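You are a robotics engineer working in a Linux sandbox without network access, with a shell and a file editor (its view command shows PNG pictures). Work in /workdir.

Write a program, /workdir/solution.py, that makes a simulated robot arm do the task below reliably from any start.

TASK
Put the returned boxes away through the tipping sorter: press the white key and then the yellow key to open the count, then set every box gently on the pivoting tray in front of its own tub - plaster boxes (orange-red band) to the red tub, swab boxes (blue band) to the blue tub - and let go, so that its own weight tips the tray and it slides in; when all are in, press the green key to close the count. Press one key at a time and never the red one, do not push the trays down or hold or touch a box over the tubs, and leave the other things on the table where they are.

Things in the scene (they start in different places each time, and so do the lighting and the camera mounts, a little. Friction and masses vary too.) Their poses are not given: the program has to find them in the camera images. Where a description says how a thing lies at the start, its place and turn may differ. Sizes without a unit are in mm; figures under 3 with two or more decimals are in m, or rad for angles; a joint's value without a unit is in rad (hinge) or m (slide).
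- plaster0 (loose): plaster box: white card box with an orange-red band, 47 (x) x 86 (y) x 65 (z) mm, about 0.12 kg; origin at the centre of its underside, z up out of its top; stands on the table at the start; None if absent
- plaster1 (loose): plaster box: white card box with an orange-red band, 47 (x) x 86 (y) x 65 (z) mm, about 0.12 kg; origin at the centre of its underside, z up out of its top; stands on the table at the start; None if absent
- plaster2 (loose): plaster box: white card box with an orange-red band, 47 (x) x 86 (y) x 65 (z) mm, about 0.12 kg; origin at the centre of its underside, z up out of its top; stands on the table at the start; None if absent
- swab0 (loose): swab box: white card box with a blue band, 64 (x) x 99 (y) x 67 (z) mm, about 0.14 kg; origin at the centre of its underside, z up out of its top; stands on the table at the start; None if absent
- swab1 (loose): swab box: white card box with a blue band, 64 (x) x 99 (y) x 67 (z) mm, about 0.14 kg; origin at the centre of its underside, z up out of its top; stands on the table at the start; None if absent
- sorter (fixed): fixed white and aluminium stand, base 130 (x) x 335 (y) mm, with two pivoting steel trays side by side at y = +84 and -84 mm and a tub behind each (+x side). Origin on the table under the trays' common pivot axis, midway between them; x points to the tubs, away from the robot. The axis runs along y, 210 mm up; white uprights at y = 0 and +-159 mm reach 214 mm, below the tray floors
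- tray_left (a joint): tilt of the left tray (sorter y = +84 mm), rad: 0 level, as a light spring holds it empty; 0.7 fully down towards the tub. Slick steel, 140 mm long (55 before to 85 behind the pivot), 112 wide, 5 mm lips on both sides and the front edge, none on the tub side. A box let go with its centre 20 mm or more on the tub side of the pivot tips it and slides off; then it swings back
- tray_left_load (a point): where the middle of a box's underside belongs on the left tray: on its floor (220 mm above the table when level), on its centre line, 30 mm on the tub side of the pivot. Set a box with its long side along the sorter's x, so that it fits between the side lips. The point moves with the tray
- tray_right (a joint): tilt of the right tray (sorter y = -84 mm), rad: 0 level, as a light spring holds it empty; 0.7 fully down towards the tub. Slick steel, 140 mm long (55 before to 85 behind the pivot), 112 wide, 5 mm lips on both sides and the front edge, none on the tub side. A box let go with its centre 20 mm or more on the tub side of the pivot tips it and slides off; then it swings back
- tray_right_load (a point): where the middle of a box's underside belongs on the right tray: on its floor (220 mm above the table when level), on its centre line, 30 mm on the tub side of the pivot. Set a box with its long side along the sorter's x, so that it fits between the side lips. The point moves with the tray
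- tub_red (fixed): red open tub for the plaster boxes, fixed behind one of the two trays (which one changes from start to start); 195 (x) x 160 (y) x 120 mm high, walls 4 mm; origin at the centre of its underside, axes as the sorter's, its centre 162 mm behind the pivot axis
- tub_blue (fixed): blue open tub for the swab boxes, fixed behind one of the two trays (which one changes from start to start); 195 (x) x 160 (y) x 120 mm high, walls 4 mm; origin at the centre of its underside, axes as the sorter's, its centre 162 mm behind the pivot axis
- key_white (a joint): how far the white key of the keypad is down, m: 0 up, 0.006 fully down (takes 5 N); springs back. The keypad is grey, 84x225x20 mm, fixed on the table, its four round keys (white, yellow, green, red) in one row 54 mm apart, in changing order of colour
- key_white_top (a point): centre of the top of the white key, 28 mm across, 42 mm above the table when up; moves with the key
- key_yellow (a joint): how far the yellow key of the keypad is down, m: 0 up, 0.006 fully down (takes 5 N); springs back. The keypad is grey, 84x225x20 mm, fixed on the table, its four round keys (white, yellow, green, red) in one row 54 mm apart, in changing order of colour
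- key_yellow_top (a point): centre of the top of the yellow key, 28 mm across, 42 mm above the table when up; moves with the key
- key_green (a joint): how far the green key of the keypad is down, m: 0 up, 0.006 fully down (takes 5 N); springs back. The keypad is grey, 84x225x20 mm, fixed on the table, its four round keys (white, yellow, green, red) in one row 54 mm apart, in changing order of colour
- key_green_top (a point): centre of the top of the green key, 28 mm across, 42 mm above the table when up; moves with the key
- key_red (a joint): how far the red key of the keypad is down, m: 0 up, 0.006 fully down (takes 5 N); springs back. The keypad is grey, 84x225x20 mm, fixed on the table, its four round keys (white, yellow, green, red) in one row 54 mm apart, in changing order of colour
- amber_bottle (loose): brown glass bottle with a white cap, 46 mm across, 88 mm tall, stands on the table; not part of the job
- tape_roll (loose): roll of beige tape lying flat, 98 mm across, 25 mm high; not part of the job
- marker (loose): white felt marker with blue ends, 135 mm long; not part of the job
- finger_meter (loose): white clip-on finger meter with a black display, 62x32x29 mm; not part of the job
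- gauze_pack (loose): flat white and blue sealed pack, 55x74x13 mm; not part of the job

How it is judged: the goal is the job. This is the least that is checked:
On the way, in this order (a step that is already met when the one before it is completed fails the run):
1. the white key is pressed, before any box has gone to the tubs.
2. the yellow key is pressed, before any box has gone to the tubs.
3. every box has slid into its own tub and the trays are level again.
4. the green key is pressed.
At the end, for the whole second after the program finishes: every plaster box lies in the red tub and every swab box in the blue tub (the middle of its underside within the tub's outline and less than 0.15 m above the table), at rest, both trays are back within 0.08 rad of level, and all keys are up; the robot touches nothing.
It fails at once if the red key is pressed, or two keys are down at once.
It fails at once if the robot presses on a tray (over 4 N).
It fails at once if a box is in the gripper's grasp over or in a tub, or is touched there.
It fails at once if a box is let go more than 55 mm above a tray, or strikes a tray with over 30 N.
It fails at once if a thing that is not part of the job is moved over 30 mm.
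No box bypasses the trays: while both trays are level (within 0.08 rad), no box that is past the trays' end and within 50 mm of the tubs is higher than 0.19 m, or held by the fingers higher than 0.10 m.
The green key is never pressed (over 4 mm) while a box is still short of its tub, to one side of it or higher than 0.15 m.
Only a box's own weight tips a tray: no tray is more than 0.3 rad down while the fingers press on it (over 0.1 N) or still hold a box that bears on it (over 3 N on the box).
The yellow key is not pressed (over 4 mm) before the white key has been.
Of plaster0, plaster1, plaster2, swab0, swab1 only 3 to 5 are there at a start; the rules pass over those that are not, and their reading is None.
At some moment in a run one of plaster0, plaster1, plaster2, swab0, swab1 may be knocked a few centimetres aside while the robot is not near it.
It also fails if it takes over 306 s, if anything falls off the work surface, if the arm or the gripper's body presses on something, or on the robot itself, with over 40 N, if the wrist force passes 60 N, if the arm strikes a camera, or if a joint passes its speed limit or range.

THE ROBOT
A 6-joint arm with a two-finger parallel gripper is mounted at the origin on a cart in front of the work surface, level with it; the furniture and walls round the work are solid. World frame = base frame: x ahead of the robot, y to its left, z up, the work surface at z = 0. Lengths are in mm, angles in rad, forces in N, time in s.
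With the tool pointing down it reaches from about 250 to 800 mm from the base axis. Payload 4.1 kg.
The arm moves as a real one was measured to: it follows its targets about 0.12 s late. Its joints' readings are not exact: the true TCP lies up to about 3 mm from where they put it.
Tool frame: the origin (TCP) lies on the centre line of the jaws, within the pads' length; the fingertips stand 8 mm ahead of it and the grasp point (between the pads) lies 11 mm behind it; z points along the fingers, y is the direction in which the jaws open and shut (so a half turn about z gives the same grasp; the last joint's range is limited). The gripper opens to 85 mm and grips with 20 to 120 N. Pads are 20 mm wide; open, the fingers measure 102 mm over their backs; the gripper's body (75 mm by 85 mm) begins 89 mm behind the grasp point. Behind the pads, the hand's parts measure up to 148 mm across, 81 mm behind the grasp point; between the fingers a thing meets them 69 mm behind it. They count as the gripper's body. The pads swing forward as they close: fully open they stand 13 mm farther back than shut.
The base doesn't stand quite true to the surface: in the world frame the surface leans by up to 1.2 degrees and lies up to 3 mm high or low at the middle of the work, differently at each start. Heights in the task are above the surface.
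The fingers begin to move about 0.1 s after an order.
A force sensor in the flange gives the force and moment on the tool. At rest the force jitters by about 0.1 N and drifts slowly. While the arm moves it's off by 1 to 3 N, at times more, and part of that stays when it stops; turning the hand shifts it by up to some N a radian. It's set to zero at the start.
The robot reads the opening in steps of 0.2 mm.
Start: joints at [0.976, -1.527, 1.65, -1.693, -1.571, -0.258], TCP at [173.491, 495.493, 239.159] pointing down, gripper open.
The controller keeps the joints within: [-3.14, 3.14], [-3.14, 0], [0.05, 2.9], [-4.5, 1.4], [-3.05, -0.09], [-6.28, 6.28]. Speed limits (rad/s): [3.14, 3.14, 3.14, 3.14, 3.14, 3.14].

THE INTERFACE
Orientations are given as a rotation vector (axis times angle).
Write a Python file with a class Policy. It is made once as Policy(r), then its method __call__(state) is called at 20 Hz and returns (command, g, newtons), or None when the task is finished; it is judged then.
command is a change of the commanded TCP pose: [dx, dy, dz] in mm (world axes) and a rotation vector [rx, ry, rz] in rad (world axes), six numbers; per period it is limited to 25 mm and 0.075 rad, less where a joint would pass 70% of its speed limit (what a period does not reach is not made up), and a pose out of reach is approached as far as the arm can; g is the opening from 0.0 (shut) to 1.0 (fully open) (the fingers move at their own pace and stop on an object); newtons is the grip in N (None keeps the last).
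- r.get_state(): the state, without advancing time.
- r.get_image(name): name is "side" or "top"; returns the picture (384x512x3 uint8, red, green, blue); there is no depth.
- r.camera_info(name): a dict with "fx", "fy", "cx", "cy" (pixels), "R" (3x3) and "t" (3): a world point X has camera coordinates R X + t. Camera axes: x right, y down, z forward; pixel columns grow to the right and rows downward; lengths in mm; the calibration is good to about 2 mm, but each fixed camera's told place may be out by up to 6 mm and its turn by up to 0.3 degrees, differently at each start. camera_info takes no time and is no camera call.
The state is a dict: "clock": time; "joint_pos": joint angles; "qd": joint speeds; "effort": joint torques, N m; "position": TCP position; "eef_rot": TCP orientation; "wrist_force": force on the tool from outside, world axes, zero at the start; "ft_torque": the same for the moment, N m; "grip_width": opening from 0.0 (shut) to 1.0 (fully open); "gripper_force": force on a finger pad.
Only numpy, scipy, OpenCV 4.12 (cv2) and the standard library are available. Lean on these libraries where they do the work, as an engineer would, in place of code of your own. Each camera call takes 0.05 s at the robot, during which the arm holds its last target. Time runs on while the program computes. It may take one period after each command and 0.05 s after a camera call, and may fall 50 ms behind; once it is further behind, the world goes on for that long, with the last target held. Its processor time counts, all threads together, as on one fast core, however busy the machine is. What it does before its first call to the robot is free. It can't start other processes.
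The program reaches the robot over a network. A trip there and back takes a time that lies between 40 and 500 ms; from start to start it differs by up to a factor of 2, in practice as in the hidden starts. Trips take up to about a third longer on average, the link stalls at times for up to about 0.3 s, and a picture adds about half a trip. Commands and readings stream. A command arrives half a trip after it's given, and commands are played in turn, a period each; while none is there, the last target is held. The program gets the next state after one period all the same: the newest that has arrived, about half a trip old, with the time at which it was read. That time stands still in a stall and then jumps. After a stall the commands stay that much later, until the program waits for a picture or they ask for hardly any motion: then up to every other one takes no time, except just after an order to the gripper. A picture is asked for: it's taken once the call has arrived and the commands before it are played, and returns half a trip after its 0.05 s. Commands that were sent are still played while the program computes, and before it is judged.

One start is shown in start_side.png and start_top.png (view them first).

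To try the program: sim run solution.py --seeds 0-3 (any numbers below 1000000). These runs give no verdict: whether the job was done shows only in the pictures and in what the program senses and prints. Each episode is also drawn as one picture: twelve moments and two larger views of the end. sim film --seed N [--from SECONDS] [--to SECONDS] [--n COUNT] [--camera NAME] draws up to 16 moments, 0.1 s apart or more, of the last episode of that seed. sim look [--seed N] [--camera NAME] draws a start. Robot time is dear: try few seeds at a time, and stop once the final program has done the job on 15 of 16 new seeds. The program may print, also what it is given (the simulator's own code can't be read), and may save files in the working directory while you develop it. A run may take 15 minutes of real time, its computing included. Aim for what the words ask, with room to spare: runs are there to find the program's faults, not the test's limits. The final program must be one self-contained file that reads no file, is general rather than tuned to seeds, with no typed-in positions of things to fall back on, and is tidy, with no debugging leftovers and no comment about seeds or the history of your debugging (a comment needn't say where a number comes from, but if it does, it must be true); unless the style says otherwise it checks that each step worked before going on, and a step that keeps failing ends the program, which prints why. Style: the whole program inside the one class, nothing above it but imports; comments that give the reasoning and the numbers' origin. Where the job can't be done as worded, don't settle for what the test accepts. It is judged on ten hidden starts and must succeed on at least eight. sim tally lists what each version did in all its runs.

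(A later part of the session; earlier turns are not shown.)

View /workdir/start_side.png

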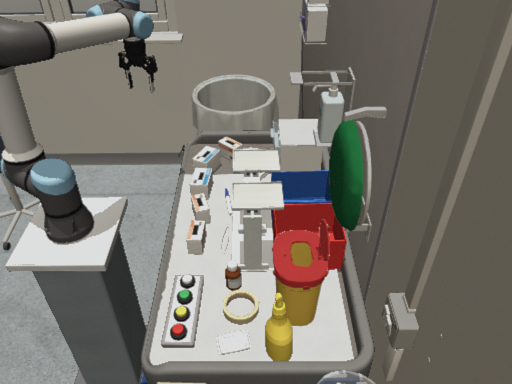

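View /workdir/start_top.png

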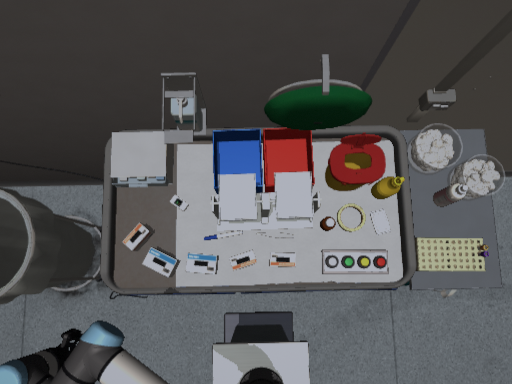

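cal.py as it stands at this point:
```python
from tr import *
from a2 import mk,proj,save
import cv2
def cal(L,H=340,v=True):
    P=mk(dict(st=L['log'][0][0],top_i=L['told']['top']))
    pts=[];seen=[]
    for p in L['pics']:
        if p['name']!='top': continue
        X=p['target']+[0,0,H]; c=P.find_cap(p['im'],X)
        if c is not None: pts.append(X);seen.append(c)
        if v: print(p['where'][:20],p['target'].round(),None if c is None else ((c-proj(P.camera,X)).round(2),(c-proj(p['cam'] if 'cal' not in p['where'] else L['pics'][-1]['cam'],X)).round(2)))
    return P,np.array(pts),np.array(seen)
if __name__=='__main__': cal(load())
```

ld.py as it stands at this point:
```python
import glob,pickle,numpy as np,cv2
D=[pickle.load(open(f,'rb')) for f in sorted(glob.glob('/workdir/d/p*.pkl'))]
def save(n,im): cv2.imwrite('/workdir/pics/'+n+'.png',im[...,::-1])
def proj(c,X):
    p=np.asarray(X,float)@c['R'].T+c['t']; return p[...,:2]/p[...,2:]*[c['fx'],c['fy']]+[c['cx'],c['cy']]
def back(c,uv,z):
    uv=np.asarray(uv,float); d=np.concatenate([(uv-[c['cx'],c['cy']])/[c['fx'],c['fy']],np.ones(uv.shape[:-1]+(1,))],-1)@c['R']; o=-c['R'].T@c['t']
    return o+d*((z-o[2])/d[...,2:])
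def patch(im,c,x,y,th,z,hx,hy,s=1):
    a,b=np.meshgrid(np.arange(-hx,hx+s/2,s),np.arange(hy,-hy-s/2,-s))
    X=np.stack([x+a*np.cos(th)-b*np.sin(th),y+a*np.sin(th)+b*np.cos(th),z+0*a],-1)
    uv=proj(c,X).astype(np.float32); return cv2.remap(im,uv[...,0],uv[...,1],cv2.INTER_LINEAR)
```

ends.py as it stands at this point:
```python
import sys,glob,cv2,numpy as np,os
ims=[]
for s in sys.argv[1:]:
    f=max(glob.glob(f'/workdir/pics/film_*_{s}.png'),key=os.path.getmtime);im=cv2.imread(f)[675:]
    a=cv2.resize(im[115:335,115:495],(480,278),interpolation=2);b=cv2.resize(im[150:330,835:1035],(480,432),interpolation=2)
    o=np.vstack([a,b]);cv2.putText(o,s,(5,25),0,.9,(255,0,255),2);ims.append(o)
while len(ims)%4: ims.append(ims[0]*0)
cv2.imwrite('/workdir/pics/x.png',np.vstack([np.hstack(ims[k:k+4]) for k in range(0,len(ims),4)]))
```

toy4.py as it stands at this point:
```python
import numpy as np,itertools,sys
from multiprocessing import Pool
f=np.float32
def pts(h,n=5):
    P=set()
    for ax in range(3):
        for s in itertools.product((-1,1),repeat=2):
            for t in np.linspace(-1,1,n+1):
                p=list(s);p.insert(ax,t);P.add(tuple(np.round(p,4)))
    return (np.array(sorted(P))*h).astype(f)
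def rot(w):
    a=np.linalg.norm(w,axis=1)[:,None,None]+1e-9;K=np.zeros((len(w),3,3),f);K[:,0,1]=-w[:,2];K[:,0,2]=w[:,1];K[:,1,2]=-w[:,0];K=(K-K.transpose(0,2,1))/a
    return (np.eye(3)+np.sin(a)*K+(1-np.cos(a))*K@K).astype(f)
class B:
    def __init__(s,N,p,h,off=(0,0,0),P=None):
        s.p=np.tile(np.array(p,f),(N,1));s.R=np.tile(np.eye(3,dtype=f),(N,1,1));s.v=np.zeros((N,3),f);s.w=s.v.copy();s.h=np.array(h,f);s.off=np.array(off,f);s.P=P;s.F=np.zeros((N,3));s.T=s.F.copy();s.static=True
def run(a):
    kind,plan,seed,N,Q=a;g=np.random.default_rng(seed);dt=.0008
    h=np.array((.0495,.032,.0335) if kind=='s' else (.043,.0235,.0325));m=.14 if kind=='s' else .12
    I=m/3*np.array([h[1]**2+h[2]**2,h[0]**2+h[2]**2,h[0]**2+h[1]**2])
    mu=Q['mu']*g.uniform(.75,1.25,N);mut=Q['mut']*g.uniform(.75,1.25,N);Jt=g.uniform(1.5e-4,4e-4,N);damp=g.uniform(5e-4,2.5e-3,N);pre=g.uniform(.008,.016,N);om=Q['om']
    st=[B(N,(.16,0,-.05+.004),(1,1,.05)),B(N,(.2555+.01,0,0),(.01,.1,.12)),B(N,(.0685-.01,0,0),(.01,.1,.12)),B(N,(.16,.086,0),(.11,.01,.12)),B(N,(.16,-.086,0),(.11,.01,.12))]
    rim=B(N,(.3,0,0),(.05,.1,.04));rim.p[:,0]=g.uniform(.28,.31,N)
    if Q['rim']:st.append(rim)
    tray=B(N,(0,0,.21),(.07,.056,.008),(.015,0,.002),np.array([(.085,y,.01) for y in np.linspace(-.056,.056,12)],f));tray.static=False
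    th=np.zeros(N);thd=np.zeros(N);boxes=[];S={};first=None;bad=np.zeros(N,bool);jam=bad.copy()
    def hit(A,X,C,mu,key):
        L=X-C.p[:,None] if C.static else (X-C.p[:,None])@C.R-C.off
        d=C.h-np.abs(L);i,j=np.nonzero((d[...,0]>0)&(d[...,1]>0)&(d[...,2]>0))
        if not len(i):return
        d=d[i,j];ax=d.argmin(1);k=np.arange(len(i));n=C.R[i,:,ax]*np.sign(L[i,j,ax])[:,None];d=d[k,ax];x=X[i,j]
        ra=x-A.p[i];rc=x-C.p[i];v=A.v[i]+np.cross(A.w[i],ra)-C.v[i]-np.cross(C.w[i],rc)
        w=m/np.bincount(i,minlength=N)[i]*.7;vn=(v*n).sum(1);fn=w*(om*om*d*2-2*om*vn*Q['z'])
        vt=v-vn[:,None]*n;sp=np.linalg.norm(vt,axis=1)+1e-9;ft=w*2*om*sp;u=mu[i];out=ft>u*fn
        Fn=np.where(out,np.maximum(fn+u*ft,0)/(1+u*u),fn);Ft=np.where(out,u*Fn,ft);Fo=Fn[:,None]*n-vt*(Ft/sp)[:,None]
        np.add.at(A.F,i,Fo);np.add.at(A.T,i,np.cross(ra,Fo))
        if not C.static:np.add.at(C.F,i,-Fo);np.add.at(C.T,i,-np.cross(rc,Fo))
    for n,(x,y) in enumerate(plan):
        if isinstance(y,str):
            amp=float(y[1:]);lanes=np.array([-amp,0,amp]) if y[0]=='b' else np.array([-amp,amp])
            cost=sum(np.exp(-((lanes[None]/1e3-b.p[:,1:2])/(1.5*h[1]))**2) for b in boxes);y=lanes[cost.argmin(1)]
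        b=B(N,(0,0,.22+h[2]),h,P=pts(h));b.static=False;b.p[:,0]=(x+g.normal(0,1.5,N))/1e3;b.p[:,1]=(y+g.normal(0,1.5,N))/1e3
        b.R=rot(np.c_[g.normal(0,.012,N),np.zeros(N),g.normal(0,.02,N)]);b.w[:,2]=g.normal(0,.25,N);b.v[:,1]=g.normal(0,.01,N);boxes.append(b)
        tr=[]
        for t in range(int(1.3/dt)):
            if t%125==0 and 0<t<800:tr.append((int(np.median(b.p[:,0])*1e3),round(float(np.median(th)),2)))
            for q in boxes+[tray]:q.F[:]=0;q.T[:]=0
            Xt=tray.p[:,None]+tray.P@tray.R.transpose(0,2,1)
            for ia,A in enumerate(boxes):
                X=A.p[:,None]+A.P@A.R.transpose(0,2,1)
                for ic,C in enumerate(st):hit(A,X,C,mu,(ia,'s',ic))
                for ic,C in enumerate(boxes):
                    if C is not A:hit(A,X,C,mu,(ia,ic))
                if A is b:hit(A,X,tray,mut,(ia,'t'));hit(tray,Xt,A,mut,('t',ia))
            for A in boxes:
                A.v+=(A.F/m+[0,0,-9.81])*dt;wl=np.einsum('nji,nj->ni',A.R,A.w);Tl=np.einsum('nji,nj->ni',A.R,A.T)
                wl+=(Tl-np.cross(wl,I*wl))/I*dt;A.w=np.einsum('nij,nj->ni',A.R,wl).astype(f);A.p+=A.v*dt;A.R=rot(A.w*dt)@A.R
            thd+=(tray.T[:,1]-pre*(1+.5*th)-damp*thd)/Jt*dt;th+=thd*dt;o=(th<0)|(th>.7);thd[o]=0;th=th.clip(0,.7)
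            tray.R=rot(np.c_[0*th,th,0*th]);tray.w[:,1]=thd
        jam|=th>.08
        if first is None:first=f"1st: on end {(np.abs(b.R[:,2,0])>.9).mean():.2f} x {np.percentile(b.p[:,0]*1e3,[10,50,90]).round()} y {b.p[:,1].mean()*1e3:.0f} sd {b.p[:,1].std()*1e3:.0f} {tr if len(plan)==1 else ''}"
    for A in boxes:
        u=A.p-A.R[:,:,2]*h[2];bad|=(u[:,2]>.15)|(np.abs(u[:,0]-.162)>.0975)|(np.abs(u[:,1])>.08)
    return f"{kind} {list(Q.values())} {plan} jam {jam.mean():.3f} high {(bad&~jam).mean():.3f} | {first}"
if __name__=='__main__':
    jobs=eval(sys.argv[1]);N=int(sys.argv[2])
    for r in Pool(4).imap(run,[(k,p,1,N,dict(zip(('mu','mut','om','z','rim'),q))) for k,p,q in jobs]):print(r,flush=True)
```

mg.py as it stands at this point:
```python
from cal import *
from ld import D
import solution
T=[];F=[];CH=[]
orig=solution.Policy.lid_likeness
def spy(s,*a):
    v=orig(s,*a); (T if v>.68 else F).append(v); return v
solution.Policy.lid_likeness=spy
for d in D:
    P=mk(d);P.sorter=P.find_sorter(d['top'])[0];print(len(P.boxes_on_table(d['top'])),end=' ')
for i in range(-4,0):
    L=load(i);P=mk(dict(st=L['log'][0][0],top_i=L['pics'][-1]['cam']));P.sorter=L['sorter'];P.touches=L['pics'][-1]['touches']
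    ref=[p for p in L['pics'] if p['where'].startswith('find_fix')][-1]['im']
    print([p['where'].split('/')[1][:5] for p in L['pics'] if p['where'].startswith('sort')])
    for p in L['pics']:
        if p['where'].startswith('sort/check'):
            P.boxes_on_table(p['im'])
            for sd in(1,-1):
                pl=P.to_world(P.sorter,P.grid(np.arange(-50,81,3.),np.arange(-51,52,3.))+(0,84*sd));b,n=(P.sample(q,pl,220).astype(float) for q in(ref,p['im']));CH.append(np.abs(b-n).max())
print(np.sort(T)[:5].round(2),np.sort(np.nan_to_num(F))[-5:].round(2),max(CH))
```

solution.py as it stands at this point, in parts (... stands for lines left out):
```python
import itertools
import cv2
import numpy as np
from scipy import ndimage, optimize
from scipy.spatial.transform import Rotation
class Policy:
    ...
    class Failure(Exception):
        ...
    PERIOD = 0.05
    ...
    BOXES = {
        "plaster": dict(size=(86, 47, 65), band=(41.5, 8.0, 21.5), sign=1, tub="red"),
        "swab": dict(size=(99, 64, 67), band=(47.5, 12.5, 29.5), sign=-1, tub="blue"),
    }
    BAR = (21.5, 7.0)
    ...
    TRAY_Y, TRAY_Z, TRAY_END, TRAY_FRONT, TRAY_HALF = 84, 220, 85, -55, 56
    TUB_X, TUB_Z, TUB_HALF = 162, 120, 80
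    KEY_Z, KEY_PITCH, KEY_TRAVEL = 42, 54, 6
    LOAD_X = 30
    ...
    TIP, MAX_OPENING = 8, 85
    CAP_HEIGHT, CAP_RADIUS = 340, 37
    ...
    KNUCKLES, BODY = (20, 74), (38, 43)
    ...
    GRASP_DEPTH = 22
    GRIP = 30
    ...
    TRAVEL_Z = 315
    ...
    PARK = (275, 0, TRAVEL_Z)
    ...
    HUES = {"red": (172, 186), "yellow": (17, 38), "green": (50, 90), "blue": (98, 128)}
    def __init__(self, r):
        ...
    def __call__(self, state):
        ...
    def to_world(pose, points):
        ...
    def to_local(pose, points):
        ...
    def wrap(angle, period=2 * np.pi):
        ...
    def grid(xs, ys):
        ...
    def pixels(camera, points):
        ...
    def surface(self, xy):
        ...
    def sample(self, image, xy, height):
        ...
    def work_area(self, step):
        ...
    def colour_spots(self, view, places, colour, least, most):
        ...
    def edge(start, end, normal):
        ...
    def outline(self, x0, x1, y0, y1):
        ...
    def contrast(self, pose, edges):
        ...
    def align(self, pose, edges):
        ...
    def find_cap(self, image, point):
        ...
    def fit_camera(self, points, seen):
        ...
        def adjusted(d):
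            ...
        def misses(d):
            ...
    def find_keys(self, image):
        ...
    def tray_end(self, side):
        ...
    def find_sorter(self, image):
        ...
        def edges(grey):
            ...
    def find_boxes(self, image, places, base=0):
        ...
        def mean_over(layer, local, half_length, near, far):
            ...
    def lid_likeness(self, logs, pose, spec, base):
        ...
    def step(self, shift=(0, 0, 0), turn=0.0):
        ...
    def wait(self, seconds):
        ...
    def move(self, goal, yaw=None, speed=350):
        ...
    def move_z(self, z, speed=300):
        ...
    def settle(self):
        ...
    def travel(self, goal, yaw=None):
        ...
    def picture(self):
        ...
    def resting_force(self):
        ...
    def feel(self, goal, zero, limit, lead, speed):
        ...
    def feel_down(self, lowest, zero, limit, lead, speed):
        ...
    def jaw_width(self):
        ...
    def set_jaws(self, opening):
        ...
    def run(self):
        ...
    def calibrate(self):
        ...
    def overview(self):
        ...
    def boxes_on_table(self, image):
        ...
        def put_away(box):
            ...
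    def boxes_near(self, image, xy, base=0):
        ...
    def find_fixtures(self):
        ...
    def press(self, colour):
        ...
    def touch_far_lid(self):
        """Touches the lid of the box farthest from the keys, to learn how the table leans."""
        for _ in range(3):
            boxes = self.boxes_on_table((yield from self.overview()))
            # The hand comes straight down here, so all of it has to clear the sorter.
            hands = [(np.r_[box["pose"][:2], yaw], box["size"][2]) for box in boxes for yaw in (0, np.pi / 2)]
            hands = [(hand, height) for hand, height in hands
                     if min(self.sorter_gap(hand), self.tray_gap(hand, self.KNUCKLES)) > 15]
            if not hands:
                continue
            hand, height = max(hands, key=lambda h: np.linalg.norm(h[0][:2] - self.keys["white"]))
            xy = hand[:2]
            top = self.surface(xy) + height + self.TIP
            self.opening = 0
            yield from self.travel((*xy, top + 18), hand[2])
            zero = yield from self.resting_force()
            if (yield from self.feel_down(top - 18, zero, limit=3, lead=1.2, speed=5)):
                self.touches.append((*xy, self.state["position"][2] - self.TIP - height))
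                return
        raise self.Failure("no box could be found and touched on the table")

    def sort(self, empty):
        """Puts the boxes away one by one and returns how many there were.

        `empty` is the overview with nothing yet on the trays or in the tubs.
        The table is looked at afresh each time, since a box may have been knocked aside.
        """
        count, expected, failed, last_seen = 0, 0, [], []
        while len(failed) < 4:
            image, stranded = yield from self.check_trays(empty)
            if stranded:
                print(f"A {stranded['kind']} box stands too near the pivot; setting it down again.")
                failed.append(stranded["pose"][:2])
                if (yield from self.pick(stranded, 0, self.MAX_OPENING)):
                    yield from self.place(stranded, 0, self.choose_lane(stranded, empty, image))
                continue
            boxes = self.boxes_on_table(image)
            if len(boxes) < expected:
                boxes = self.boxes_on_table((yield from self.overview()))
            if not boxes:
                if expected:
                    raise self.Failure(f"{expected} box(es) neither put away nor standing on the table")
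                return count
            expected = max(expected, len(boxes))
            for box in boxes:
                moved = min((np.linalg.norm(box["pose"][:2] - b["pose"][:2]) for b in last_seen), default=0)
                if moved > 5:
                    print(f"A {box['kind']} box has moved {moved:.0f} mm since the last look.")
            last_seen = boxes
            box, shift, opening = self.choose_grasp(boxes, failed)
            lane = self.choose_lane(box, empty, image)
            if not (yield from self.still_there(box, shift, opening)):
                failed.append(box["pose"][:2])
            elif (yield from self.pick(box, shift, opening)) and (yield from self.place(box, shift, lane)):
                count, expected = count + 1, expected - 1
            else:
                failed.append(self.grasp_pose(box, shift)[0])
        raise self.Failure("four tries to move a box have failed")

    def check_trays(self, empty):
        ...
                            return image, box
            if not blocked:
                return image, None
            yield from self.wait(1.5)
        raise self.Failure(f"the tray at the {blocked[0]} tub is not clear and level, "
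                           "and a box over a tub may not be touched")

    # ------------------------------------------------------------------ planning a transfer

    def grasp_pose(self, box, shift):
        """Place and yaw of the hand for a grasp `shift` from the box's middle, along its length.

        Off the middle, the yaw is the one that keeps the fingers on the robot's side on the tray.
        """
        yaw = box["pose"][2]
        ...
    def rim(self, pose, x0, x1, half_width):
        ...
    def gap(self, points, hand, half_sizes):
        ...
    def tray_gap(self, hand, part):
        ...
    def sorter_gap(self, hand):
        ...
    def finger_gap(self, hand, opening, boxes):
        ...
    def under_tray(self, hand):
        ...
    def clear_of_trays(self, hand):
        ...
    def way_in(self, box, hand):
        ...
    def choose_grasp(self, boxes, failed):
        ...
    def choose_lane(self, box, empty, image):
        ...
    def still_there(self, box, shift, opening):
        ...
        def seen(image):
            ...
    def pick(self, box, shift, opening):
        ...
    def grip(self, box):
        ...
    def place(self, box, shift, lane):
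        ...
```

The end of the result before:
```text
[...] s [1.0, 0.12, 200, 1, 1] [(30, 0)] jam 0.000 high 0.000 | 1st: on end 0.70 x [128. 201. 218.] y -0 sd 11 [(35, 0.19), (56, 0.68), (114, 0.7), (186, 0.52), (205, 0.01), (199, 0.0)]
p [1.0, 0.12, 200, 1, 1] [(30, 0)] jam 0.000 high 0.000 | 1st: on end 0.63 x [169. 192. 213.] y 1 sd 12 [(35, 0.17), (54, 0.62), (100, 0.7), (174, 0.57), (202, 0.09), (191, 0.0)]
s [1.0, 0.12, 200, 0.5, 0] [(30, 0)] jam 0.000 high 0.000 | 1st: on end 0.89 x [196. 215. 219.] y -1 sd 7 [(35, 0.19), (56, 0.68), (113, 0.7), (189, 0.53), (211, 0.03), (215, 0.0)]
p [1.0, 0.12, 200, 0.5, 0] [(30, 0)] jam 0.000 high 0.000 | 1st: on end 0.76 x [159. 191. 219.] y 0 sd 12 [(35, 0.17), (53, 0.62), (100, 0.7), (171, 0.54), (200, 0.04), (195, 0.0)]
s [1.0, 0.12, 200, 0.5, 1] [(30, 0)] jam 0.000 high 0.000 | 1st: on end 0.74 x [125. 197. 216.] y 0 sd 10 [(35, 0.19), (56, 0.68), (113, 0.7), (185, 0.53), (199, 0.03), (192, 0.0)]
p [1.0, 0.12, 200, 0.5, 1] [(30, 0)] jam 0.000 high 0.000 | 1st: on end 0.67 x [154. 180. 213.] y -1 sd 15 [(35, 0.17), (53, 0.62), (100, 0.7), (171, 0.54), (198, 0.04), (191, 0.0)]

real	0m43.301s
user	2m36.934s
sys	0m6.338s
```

```bash
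cd /workdir; export OMP_NUM_THREADS=1 OPENBLAS_NUM_THREADS=1; python3 - <<'E'
s=open('toy4.py').read()
s=s.replace("    for n,(x,y) in enumerate(plan):\n","    ST=[]\n    for n,(x,y) in enumerate(plan):\n")
s=s.replace("        jam|=th>.08\n","        jam|=th>.08;ST.append([np.c_[A.p*1e3,np.abs(A.R[:,2,0]),(A.p-A.R[:,:,2]*h[2])*1e3] for A in boxes])\n")
s=s.replace("    return f\"{kind}","    import pickle;pickle.dump((kind,plan,Q,ST,jam,bad),open(f'/tmp/toy_{abs(hash(str(a)))}.pkl','wb'))\n    return f\"{kind}")
s=s.replace("if Q['rim']:st.append(rim)","rim.p[g.random(N)>Q['rim'],0]=.4;st.append(rim)").replace("int(1.3/dt)","int(1.2/dt)")
open('toy4.py','w').write(s)
E
python3 toy4.py "[(k,[(x,0)],(.7,.16,om,z,.5)) for om,z in((250,.3),(250,.2)) for x in (24,30,40,50) for k in 'sp']" 300 | cut -c1-130; time python3 toy4.py "[(k,p,(.7,.16,250,.25,.5)) for k,a in (('s',17),('p',25)) for p in [[(30,-a),(x,y)] for x in (30,48) for y in (-a,0,a)]+[[(30,0),(30,y)] for y in (0,a)]]" 1500 | cut -c1-140
```

```text
s [0.7, 0.16, 250, 0.3, 0.5] [(24, 0)] jam 0.000 high 0.000 | 1st: on end 0.86 x [151. 184. 207.] y -1 sd 15 [(29, 0.14), (45, 0.5
p [0.7, 0.16, 250, 0.3, 0.5] [(24, 0)] jam 0.000 high 0.000 | 1st: on end 0.71 x [125. 164. 203.] y 0 sd 20 [(28, 0.12), (42, 0.48
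s [0.7, 0.16, 250, 0.3, 0.5] [(30, 0)] jam 0.000 high 0.000 | 1st: on end 0.82 x [152. 183. 206.] y -1 sd 15 [(36, 0.18), (55, 0.6
p [0.7, 0.16, 250, 0.3, 0.5] [(30, 0)] jam 0.000 high 0.000 | 1st: on end 0.59 x [122. 156. 201.] y -0 sd 20 [(35, 0.16), (53, 0.6
s [0.7, 0.16, 250, 0.3, 0.5] [(40, 0)] jam 0.000 high 0.000 | 1st: on end 0.96 x [155. 182. 205.] y -0 sd 16 [(46, 0.25), (73, 0.6
p [0.7, 0.16, 250, 0.3, 0.5] [(40, 0)] jam 0.000 high 0.000 | 1st: on end 0.66 x [125. 157. 194.] y 0 sd 20 [(46, 0.23), (70, 0.7)
s [0.7, 0.16, 250, 0.3, 0.5] [(50, 0)] jam 0.000 high 0.000 | 1st: on end 0.91 x [156. 194. 214.] y -1 sd 14 [(56, 0.29), (89, 0.6
p [0.7, 0.16, 250, 0.3, 0.5] [(50, 0)] jam 0.000 high 0.000 | 1st: on end 0.83 x [133. 173. 209.] y 2 sd 17 [(56, 0.28), (86, 0.69
s [0.7, 0.16, 250, 0.2, 0.5] [(24, 0)] jam 0.000 high 0.000 | 1st: on end 0.75 x [131. 168. 197.] y -0 sd 16 [(28, 0.14), (45, 0.5
p [0.7, 0.16, 250, 0.2, 0.5] [(24, 0)] jam 0.000 high 0.000 | 1st: on end 0.64 x [114. 146. 194.] y 1 sd 22 [(28, 0.12), (42, 0.48
s [0.7, 0.16, 250, 0.2, 0.5] [(30, 0)] jam 0.000 high 0.000 | 1st: on end 0.72 x [131. 172. 200.] y 0 sd 16 [(35, 0.18), (55, 0.68
p [0.7, 0.16, 250, 0.2, 0.5] [(30, 0)] jam 0.000 high 0.000 | 1st: on end 0.57 x [114. 148. 187.] y -1 sd 20 [(35, 0.16), (53, 0.6
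s [0.7, 0.16, 250, 0.2, 0.5] [(40, 0)] jam 0.000 high 0.000 | 1st: on end 0.88 x [140. 184. 204.] y -1 sd 17 [(46, 0.25), (74, 0.6
p [0.7, 0.16, 250, 0.2, 0.5] [(40, 0)] jam 0.000 high 0.000 | 1st: on end 0.64 x [116. 152. 189.] y 2 sd 20 [(46, 0.23), (70, 0.7)
s [0.7, 0.16, 250, 0.2, 0.5] [(50, 0)] jam 0.000 high 0.000 | 1st: on end 0.75 x [127. 188. 211.] y 1 sd 16 [(56, 0.3), (89, 0.68)
p [0.7, 0.16, 250, 0.2, 0.5] [(50, 0)] jam 0.000 high 0.000 | 1st: on end 0.74 x [120. 169. 208.] y 0 sd 16 [(56, 0.28), (86, 0.69
s [0.7, 0.16, 250, 0.25, 0.5] [(30, -17), (30, -17)] jam 0.005 high 0.241 | 1st: on end 0.80 x [145. 176. 203.] y -12 sd 17 
s [0.7, 0.16, 250, 0.25, 0.5] [(30, -17), (30, 0)] jam 0.001 high 0.145 | 1st: on end 0.80 x [145. 176. 203.] y -12 sd 17 
s [0.7, 0.16, 250, 0.25, 0.5] [(30, -17), (30, 17)] jam 0.001 high 0.165 | 1st: on end 0.80 x [145. 176. 203.] y -12 sd 17 
s [0.7, 0.16, 250, 0.25, 0.5] [(30, -17), (48, -17)] jam 0.000 high 0.237 | 1st: on end 0.80 x [145. 176. 203.] y -12 sd 17 
s [0.7, 0.16, 250, 0.25, 0.5] [(30, -17), (48, 0)] jam 0.001 high 0.165 | 1st: on end 0.80 x [145. 176. 203.] y -12 sd 17 
s [0.7, 0.16, 250, 0.25, 0.5] [(30, -17), (48, 17)] jam 0.001 high 0.133 | 1st: on end 0.80 x [145. 176. 203.] y -12 sd 17 
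s [0.7, 0.16, 250, 0.25, 0.5] [(30, 0), (30, 0)] jam 0.003 high 0.177 | 1st: on end 0.80 x [141. 176. 203.] y 0 sd 16 
s [0.7, 0.16, 250, 0.25, 0.5] [(30, 0), (30, 17)] jam 0.001 high 0.220 | 1st: on end 0.80 x [141. 176. 203.] y 0 sd 16 
p [0.7, 0.16, 250, 0.25, 0.5] [(30, -25), (30, -25)] jam 0.000 high 0.043 | 1st: on end 0.60 x [120. 157. 197.] y -12 sd 23 
p [0.7, 0.16, 250, 0.25, 0.5] [(30, -25), (30, 0)] jam 0.000 high 0.015 | 1st: on end 0.60 x [120. 157. 197.] y -12 sd 23 
p [0.7, 0.16, 250, 0.25, 0.5] [(30, -25), (30, 25)] jam 0.000 high 0.007 | 1st: on end 0.60 x [120. 157. 197.] y -12 sd 23 
p [0.7, 0.16, 250, 0.25, 0.5] [(30, -25), (48, -25)] jam 0.000 high 0.037 | 1st: on end 0.60 x [120. 157. 197.] y -12 sd 23 
p [0.7, 0.16, 250, 0.25, 0.5] [(30, -25), (48, 0)] jam 0.000 high 0.007 | 1st: on end 0.60 x [120. 157. 197.] y -12 sd 23 
p [0.7, 0.16, 250, 0.25, 0.5] [(30, -25), (48, 25)] jam 0.000 high 0.008 | 1st: on end 0.60 x [120. 157. 197.] y -12 sd 23 
p [0.7, 0.16, 250, 0.25, 0.5] [(30, 0), (30, 0)] jam 0.000 high 0.012 | 1st: on end 0.56 x [119. 150. 194.] y 1 sd 20 
p [0.7, 0.16, 250, 0.25, 0.5] [(30, 0), (30, 25)] jam 0.000 high 0.025 | 1st: on end 0.56 x [119. 150. 194.] y 1 sd 20 

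real	8m4.335s
user	27m16.951s
sys	3m59.331s
```

```bash
cd /workdir; cat > an.py <<'E'
import glob,pickle,numpy as np
R=[pickle.load(open(f,'rb')) for f in glob.glob('/tmp/toy_*.pkl')];R=[r for r in R if len(r[1])==2]
for k in 'sp':
  for x in(30,48):
    X=[];
    for kind,plan,Q,ST,jam,bad in R:
        if kind==k and plan[1][0]==x:
            s=ST[0][0];u=ST[1][1];X.append(np.c_[s[:,0],np.abs(plan[1][1]-s[:,1]),s[:,3]>.9,jam|bad,np.abs(u[:,5])>80,u[:,4]>259,np.full(len(s),abs(plan[1][1]))])
    X=np.vstack(X);print(k,x,'flat',X[X[:,2]==0,3].mean().round(3),'side-out',X[:,4].mean().round(3),'back-out',X[:,5].mean().round(3));X=X[X[:,2]==1]
    for a,b in((0,145),(145,165),(165,185),(185,200),(200,260)):
        m=(X[:,0]>=a)&(X[:,0]<b);print('  x',a,b,f'{m.mean():.2f}',[round(float(X[m&(X[:,1]>=c)&(X[:,1]<d),3].mean()),2) for c,d in((0,10),(10,20),(20,30),(30,40),(40,50),(50,99))])
E
python3 an.py 2>/dev/null
```

```text
s 30 flat 0.09 side-out 0.011 back-out 0.005
  x 0 145 0.06 [0.18, 0.08, 0.11, 0.1, 0.07, 0.18]
  x 145 165 0.23 [0.61, 0.38, 0.26, 0.24, 0.11, 0.07]
  x 165 185 0.32 [0.59, 0.44, 0.25, 0.08, 0.03, 0.0]
  x 185 200 0.22 [0.03, 0.04, 0.0, 0.01, 0.0, 0.0]
  x 200 260 0.17 [0.0, 0.01, 0.0, 0.0, 0.0, 0.0]
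s 48 flat 0.054 side-out 0.011 back-out 0.004
  x 0 145 0.06 [0.05, 0.08, 0.08, 0.03, 0.0, 0.0]
  x 145 165 0.23 [0.57, 0.32, 0.22, 0.14, 0.07, 0.0]
  x 165 185 0.34 [0.64, 0.48, 0.21, 0.06, 0.06, 0.0]
  x 185 200 0.21 [0.1, 0.09, 0.01, 0.01, 0.0, 0.0]
  x 200 260 0.17 [0.0, 0.0, 0.0, 0.0, 0.0, 0.0]
p 30 flat 0.006 side-out 0.006 back-out 0.005
  x 0 145 0.38 [0.0, 0.01, 0.01, 0.01, 0.0, 0.0]
  x 145 165 0.26 [0.04, 0.02, 0.0, 0.02, 0.0, 0.01]
  x 165 185 0.19 [0.27, 0.1, 0.03, 0.01, 0.0, 0.0]
  x 185 200 0.11 [0.08, 0.03, 0.03, 0.02, 0.0, 0.0]
  x 200 260 0.06 [0.01, 0.0, 0.0, 0.0, 0.0, 0.0]
p 48 flat 0.004 side-out 0.004 back-out 0.003
  x 0 145 0.35 [0.01, 0.0, 0.01, 0.0, 0.0, 0.0]
  x 145 165 0.26 [0.01, 0.01, 0.01, 0.02, 0.0, 0.02]
  x 165 185 0.20 [0.19, 0.04, 0.05, 0.0, 0.0, 0.01]
  x 185 200 0.13 [0.23, 0.03, 0.0, 0.0, 0.02, 0.0]
  x 200 260 0.06 [0.0, 0.0, 0.0, 0.0, 0.04, 0.0]
```

```bash
cd /workdir; export OMP_NUM_THREADS=1 OPENBLAS_NUM_THREADS=1; time python3 toy4.py "[(k,p,(.7,.16,250,.33,.4)) for k,p in [('p',[(30,0)]*3),('p',[(30,-25),(30,'b25'),(30,'b25')]),('p',[(30,-15),(30,'b15'),(30,'b15')]),('p',[(38,-25),(38,'b25'),(38,'b25')]),('p',[(50,-25),(50,'b25'),(50,'b25')]),('p',[(23,-25),(23,'b25'),(23,'b25')]),('p',[(30,-25),(30,'b25'),(50,'b25')]),('p',[(50,0)]*3),('s',[(30,0)]*2),('s',[(30,-17),(30,'a17')]),('s',[(30,-20),(30,'a20')]),('s',[(40,-17),(40,'a17')]),('s',[(50,-17),(50,'a17')]),('s',[(50,-17),(30,'a17')]),('s',[(57,-17),(57,'a17')]),('s',[(23,-17),(23,'a17')])]]" 1200 | cut -c1-160
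```

```text
p [0.7, 0.16, 250, 0.33, 0.4] [(30, 0), (30, 0), (30, 0)] jam 0.005 high 0.105 | 1st: on end 0.65 x [126. 161. 200.] y 1 sd 19 
p [0.7, 0.16, 250, 0.33, 0.4] [(30, -25), (30, 'b25'), (30, 'b25')] jam 0.000 high 0.072 | 1st: on end 0.66 x [129. 163. 204.] y -16 sd 21 
p [0.7, 0.16, 250, 0.33, 0.4] [(30, -15), (30, 'b15'), (30, 'b15')] jam 0.001 high 0.086 | 1st: on end 0.68 x [127. 162. 202.] y -9 sd 21 
p [0.7, 0.16, 250, 0.33, 0.4] [(38, -25), (38, 'b25'), (38, 'b25')] jam 0.000 high 0.092 | 1st: on end 0.73 x [131. 163. 199.] y -16 sd 21 
p [0.7, 0.16, 250, 0.33, 0.4] [(50, -25), (50, 'b25'), (50, 'b25')] jam 0.000 high 0.084 | 1st: on end 0.84 x [141. 176. 209.] y -18 sd 20 
p [0.7, 0.16, 250, 0.33, 0.4] [(23, -25), (23, 'b25'), (23, 'b25')] jam 0.000 high 0.091 | 1st: on end 0.77 x [135. 171. 208.] y -17 sd 19 
p [0.7, 0.16, 250, 0.33, 0.4] [(30, -25), (30, 'b25'), (50, 'b25')] jam 0.001 high 0.057 | 1st: on end 0.66 x [129. 163. 204.] y -16 sd 21 
p [0.7, 0.16, 250, 0.33, 0.4] [(50, 0), (50, 0), (50, 0)] jam 0.011 high 0.068 | 1st: on end 0.83 x [140. 175. 209.] y -0 sd 18 
s [0.7, 0.16, 250, 0.33, 0.4] [(30, 0), (30, 0)] jam 0.004 high 0.167 | 1st: on end 0.85 x [154. 184. 209.] y -0 sd 16 
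s [0.7, 0.16, 250, 0.33, 0.4] [(30, -17), (30, 'a17')] jam 0.001 high 0.080 | 1st: on end 0.84 x [155. 185. 209.] y -15 sd 15 
s [0.7, 0.16, 250, 0.33, 0.4] [(30, -20), (30, 'a20')] jam 0.001 high 0.083 | 1st: on end 0.84 x [156. 184. 210.] y -16 sd 15 
s [0.7, 0.16, 250, 0.33, 0.4] [(40, -17), (40, 'a17')] jam 0.000 high 0.081 | 1st: on end 0.93 x [158. 184. 208.] y -15 sd 15 
s [0.7, 0.16, 250, 0.33, 0.4] [(50, -17), (50, 'a17')] jam 0.000 high 0.051 | 1st: on end 0.95 x [165. 195. 214.] y -15 sd 14 
s [0.7, 0.16, 250, 0.33, 0.4] [(50, -17), (30, 'a17')] jam 0.000 high 0.068 | 1st: on end 0.95 x [165. 195. 214.] y -15 sd 14 
s [0.7, 0.16, 250, 0.33, 0.4] [(57, -17), (57, 'a17')] jam 0.000 high 0.037 | 1st: on end 0.89 x [150. 201. 216.] y -15 sd 14 
s [0.7, 0.16, 250, 0.33, 0.4] [(23, -17), (23, 'a17')] jam 0.002 high 0.068 | 1st: on end 0.88 x [156. 189. 212.] y -14 sd 15 

real	9m32.996s
user	32m38.110s
sys	4m54.019s
```

```bash
cd /workdir; python3 - <<'E'
s=open('solution.py').read()
def rp(a,b):
    global s
    assert s.count(a)==1,a
    s=s.replace(a,b)
rp('''on the table")
                return count
''','''on the table")
                if self.spilled_area(empty, image) > 1000:
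                    raise self.Failure("a box has bounced out and lies beside the tubs")
                return count
''')
rp('''    # ------------------------------------------------------------------ planning a transfer
''','''    def spilled_area(self, empty, image):
        """The largest patch (mm2) of the table beside the tubs that has changed since `empty`.

        A box covers 3000 mm2 or more, though only part of it stands out from the white table.
        Left out are the 45 mm next to the tubs, which a box leaning on a rim can overhang or
        shade, and the places where boxes stood, with their shadows.
        """
        rim = self.TRAY_Y + self.TUB_HALF
        local = self.grid(np.arange(self.TRAY_END, self.TUB_X + 110, 3.0), np.arange(-rim - 200, rim + 200, 3.0))
        places = self.to_world(self.sorter, local)
        watched = np.abs(local[..., 1]) > rim + 45
        for box in self.boxes_on_table(empty):
            watched &= np.linalg.norm(places - box["pose"][:2], axis=-1) > 160
        before, now = (self.sample(i, places, 50).astype(float) for i in (empty, image))
        patches, _ = ndimage.label(watched & (np.abs(now - before).max(axis=2) > 20))
        return 9 * np.bincount(patches.ravel())[1:].max(initial=0)

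    # ------------------------------------------------------------------ planning a transfer
''')
open('solution.py','w').write(s)
E
sim film --seed 601 --from 48 --to 186.8 --n 2 --camera top >/tmp/l; python3 - <<'E'
from cal import *
from ld import D
for i in range(-9,0):
    L=load(i);P=mk(dict(st=L['log'][0][0],top_i=L['pics'][-1]['cam']));P.sorter=L['sorter'];P.touches=L['pics'][-1]['touches']
    emp=[p['im'] for p in L['pics'] if p['where'].startswith('find_')][-1]
    print([int(P.spilled_area(emp,p['im'])) for p in L['pics'] if p['where'].startswith(('sort/check','sort/surv'))][-2:],end=' ')
f=cv2.imread(open('/tmp/l').read().split()[1])[...,::-1];a,b=[cv2.resize(f[:,o:o+600],(512,384),interpolation=cv2.INTER_AREA) for o in(0,600)]
P=mk(D[0]);P.sorter=P.find_sorter(a)[0];print('\n601',P.spilled_area(a,b));save('x',np.hstack([a,b]))
E
```

View /workdir/pics/x.png

```text
[0, 0] [0, 0] [0, 0] [0, 0] [0, 0] [0, 0] [0, 0] [0, 0] [0, 0] 
601 2142
```

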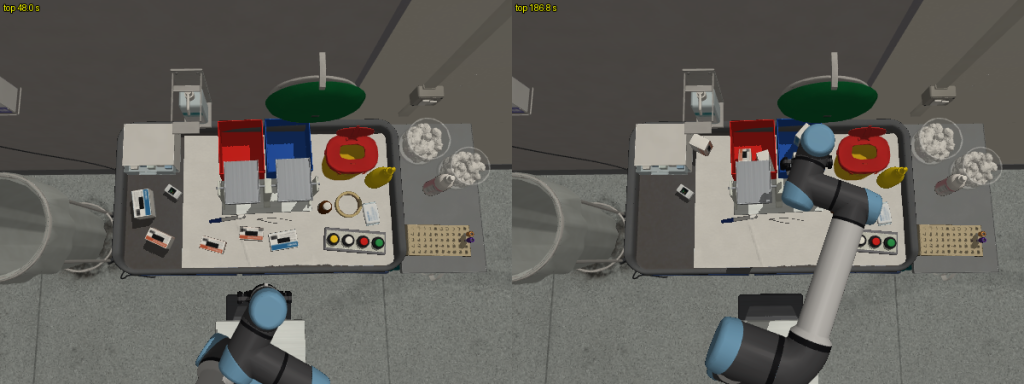

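```bash
cd /workdir; sim film --seed 601 --from 48 --to 189.8 --n 2 --camera top >/tmp/l; python3 - <<'E'
from cal import *
from ld import D
f=cv2.imread(open('/tmp/l').read().split()[1])[...,::-1];a,b=[cv2.resize(f[:,o:o+600],(512,384),interpolation=cv2.INTER_AREA) for o in(0,600)]
P=mk(D[0]);P.sorter=P.find_sorter(a)[0];c=a.copy();c[:,:256]=b[:,:256];print('601',P.spilled_area(a,b),'left only',P.spilled_area(a,c))
E
md5sum solution.py; sim run solution.py --seeds 700-707 | grep -v -e drawn -e printed; python3 ends.py 700 701 702 703 704 705 706 707
```

View /workdir/pics/x.png

```text
601 2142 left only 2142
e0208c483377aad2b44c48a0e5f677ac  solution.py
seed 700: stopped at 148.61 s: the arm or the gripper's body pressed on something with over 40 N (gripper body/arm wrist3 on green_lid_c15) (148.61 s, 9.84 s of it while the program computed)
  peaks (forces smoothed over 0.04 s; joint_speed as a share of its limit): {'wrist_N': 48.8, 'joint_speed': 0.53}
    A plaster box has moved 359 mm since the last look.
seed 701: ran (176.8 s, 10.01 s of it while the program computed)
  peaks (forces smoothed over 0.04 s; joint_speed as a share of its limit): {'wrist_N': 12.46, 'joint_speed': 0.53}
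    Done at 175 s: 4 boxes put away, count closed.
seed 702: ran (149.36 s, 8.62 s of it while the program computed)
  peaks (forces smoothed over 0.04 s; joint_speed as a share of its limit): {'wrist_N': 13.34, 'joint_speed': 0.51}
    A swab box has moved 66 mm since the last look.
    Done at 148 s: 3 boxes put away, count closed.
seed 703: ran (146.87 s, 7.96 s of it while the program computed)
  peaks (forces smoothed over 0.04 s; joint_speed as a share of its limit): {'wrist_N': 13.8, 'joint_speed': 0.4}
    Done at 145 s: 3 boxes put away, count closed.
seed 704: ran (144.36 s, 7.97 s of it while the program computed)
  peaks (forces smoothed over 0.04 s; joint_speed as a share of its limit): {'wrist_N': 13.99, 'joint_speed': 0.55}
    Done at 143 s: 3 boxes put away, count closed.
seed 705: ran (190.45 s, 10.74 s of it while the program computed)
  peaks (forces smoothed over 0.04 s; joint_speed as a share of its limit): {'wrist_N': 11.7, 'joint_speed': 0.52}
    A plaster box has moved 65 mm since the last look.
    Done at 189 s: 4 boxes put away, count closed.
seed 706: ran (157.56 s, 7.22 s of it while the program computed)
  peaks (forces smoothed over 0.04 s; joint_speed as a share of its limit): {'wrist_N': 36.06, 'joint_speed': 0.45}
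    Done at 156 s: 3 boxes put away, count closed.
seed 707: ran (178.03 s, 10.24 s of it while the program computed)
  peaks (forces smoothed over 0.04 s; joint_speed as a share of its limit): {'wrist_N': 15.61, 'joint_speed': 0.44}
    The hand met something on its way to a swab box.
    The hand met something on its way to a swab box.
    The hand met something on its way to a swab box.
    The hand met something on its way to a swab box.
    Stopped at 177 s: four tries to move a box have failed
8 run
```

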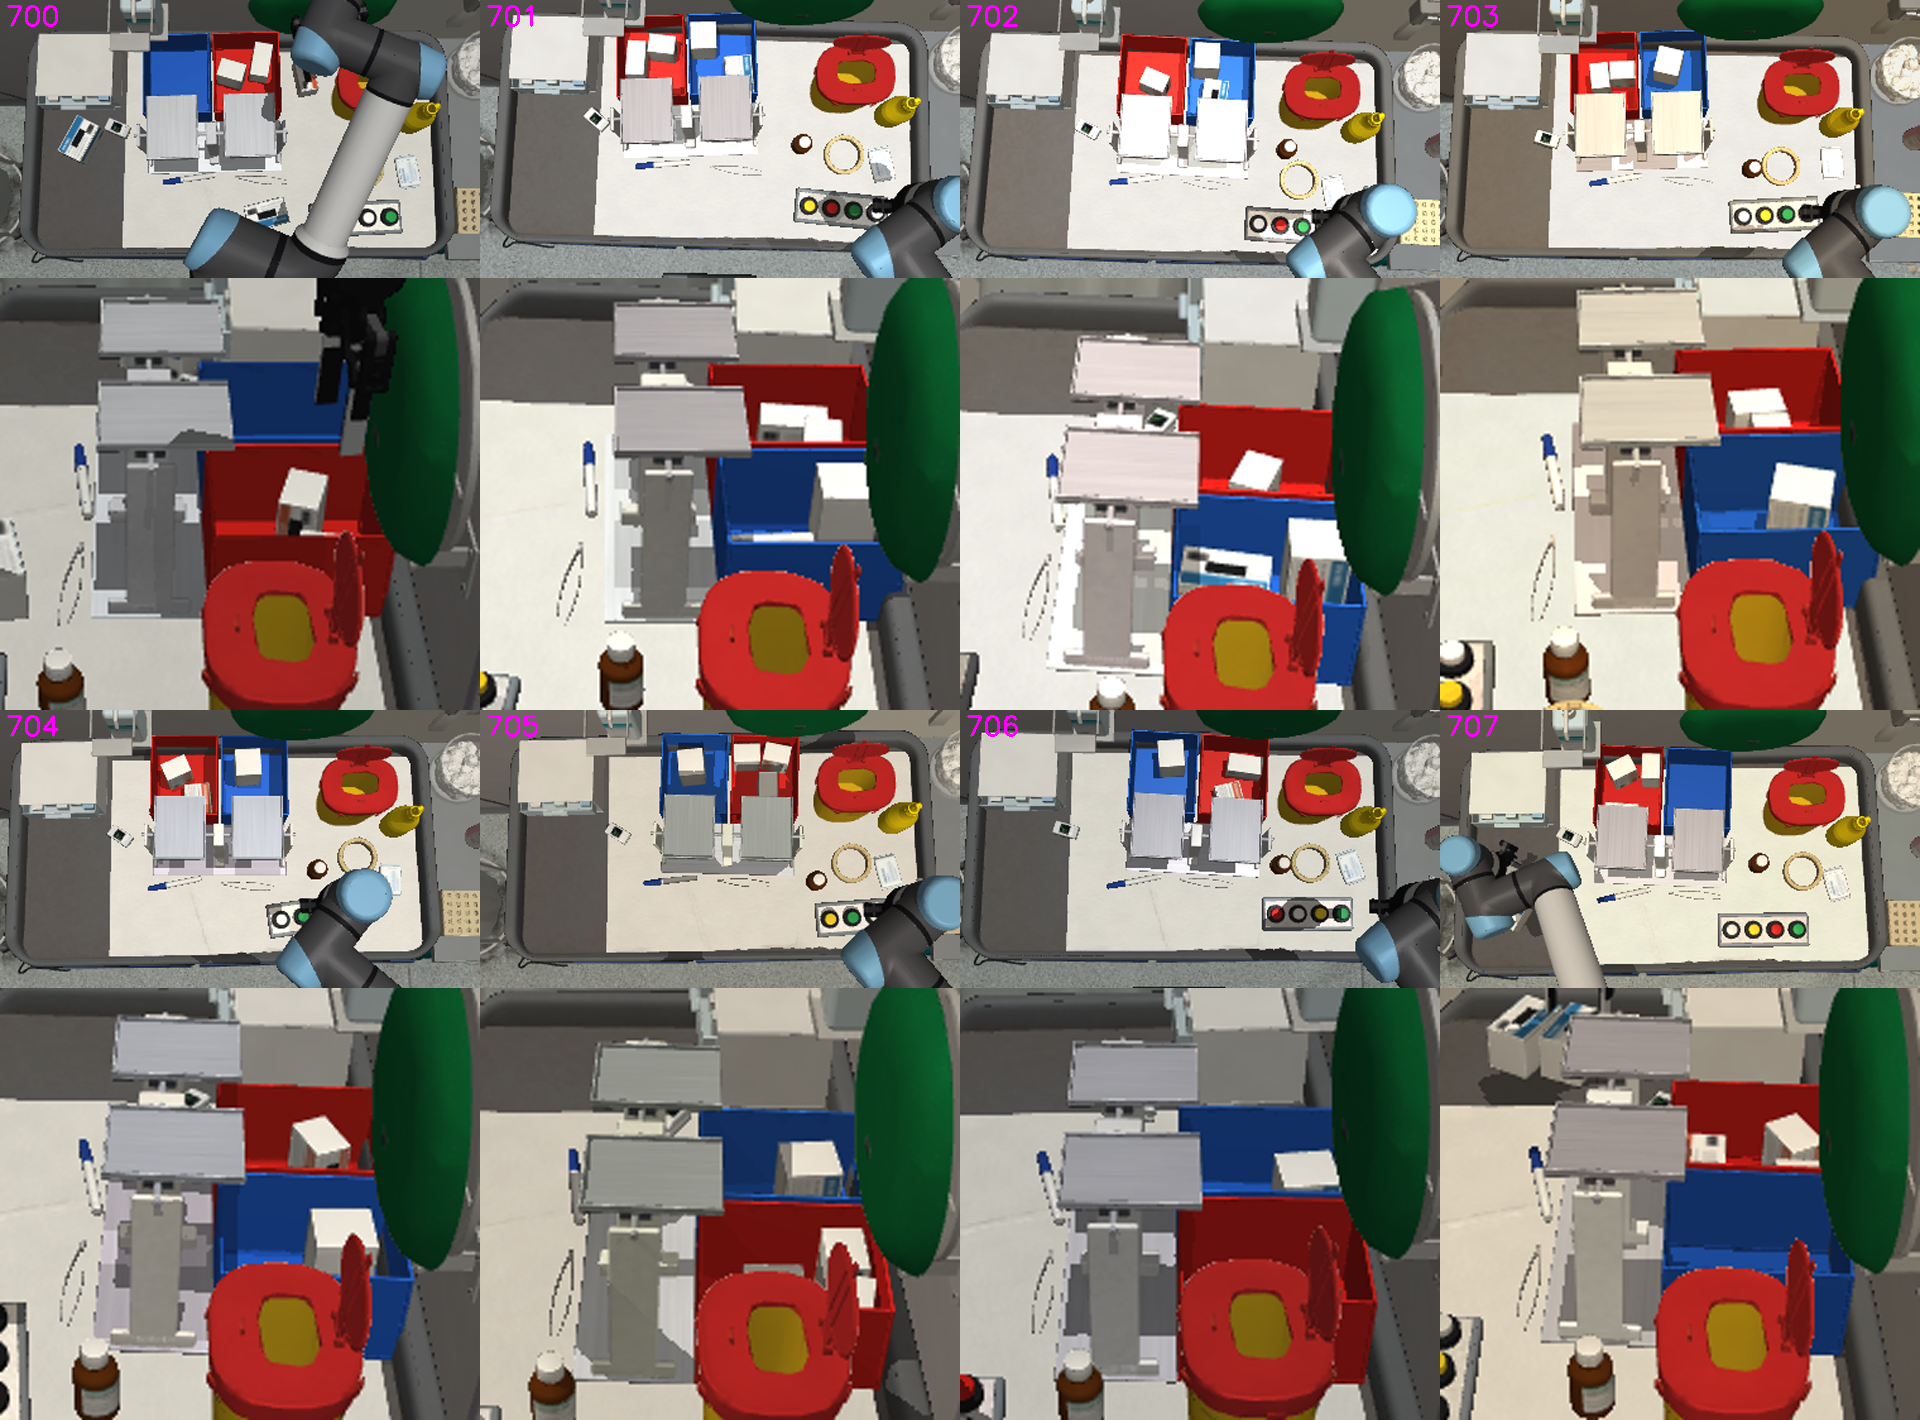

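```bash
cd /workdir; sim film --seed 707 --from 0 --to 112 --n 2 --camera top >/tmp/l;  sim film --seed 706 --from 0 --to 49 --n 2 --camera top >>/tmp/l; python3 -c "
import cv2,numpy as np
R=[]
for l in open('/tmp/l'):
    im=cv2.imread(l.split()[1]);R.append(np.hstack([cv2.resize(im[140:350,o+110:o+410],None,fx=3,fy=3,interpolation=2) for o in(0,600)]))
cv2.imwrite('pics/x.png',np.vstack(R))"; ls pics/film_*_706.png
```

View /workdir/pics/x.png

```text
pics/film_98_706.png
```

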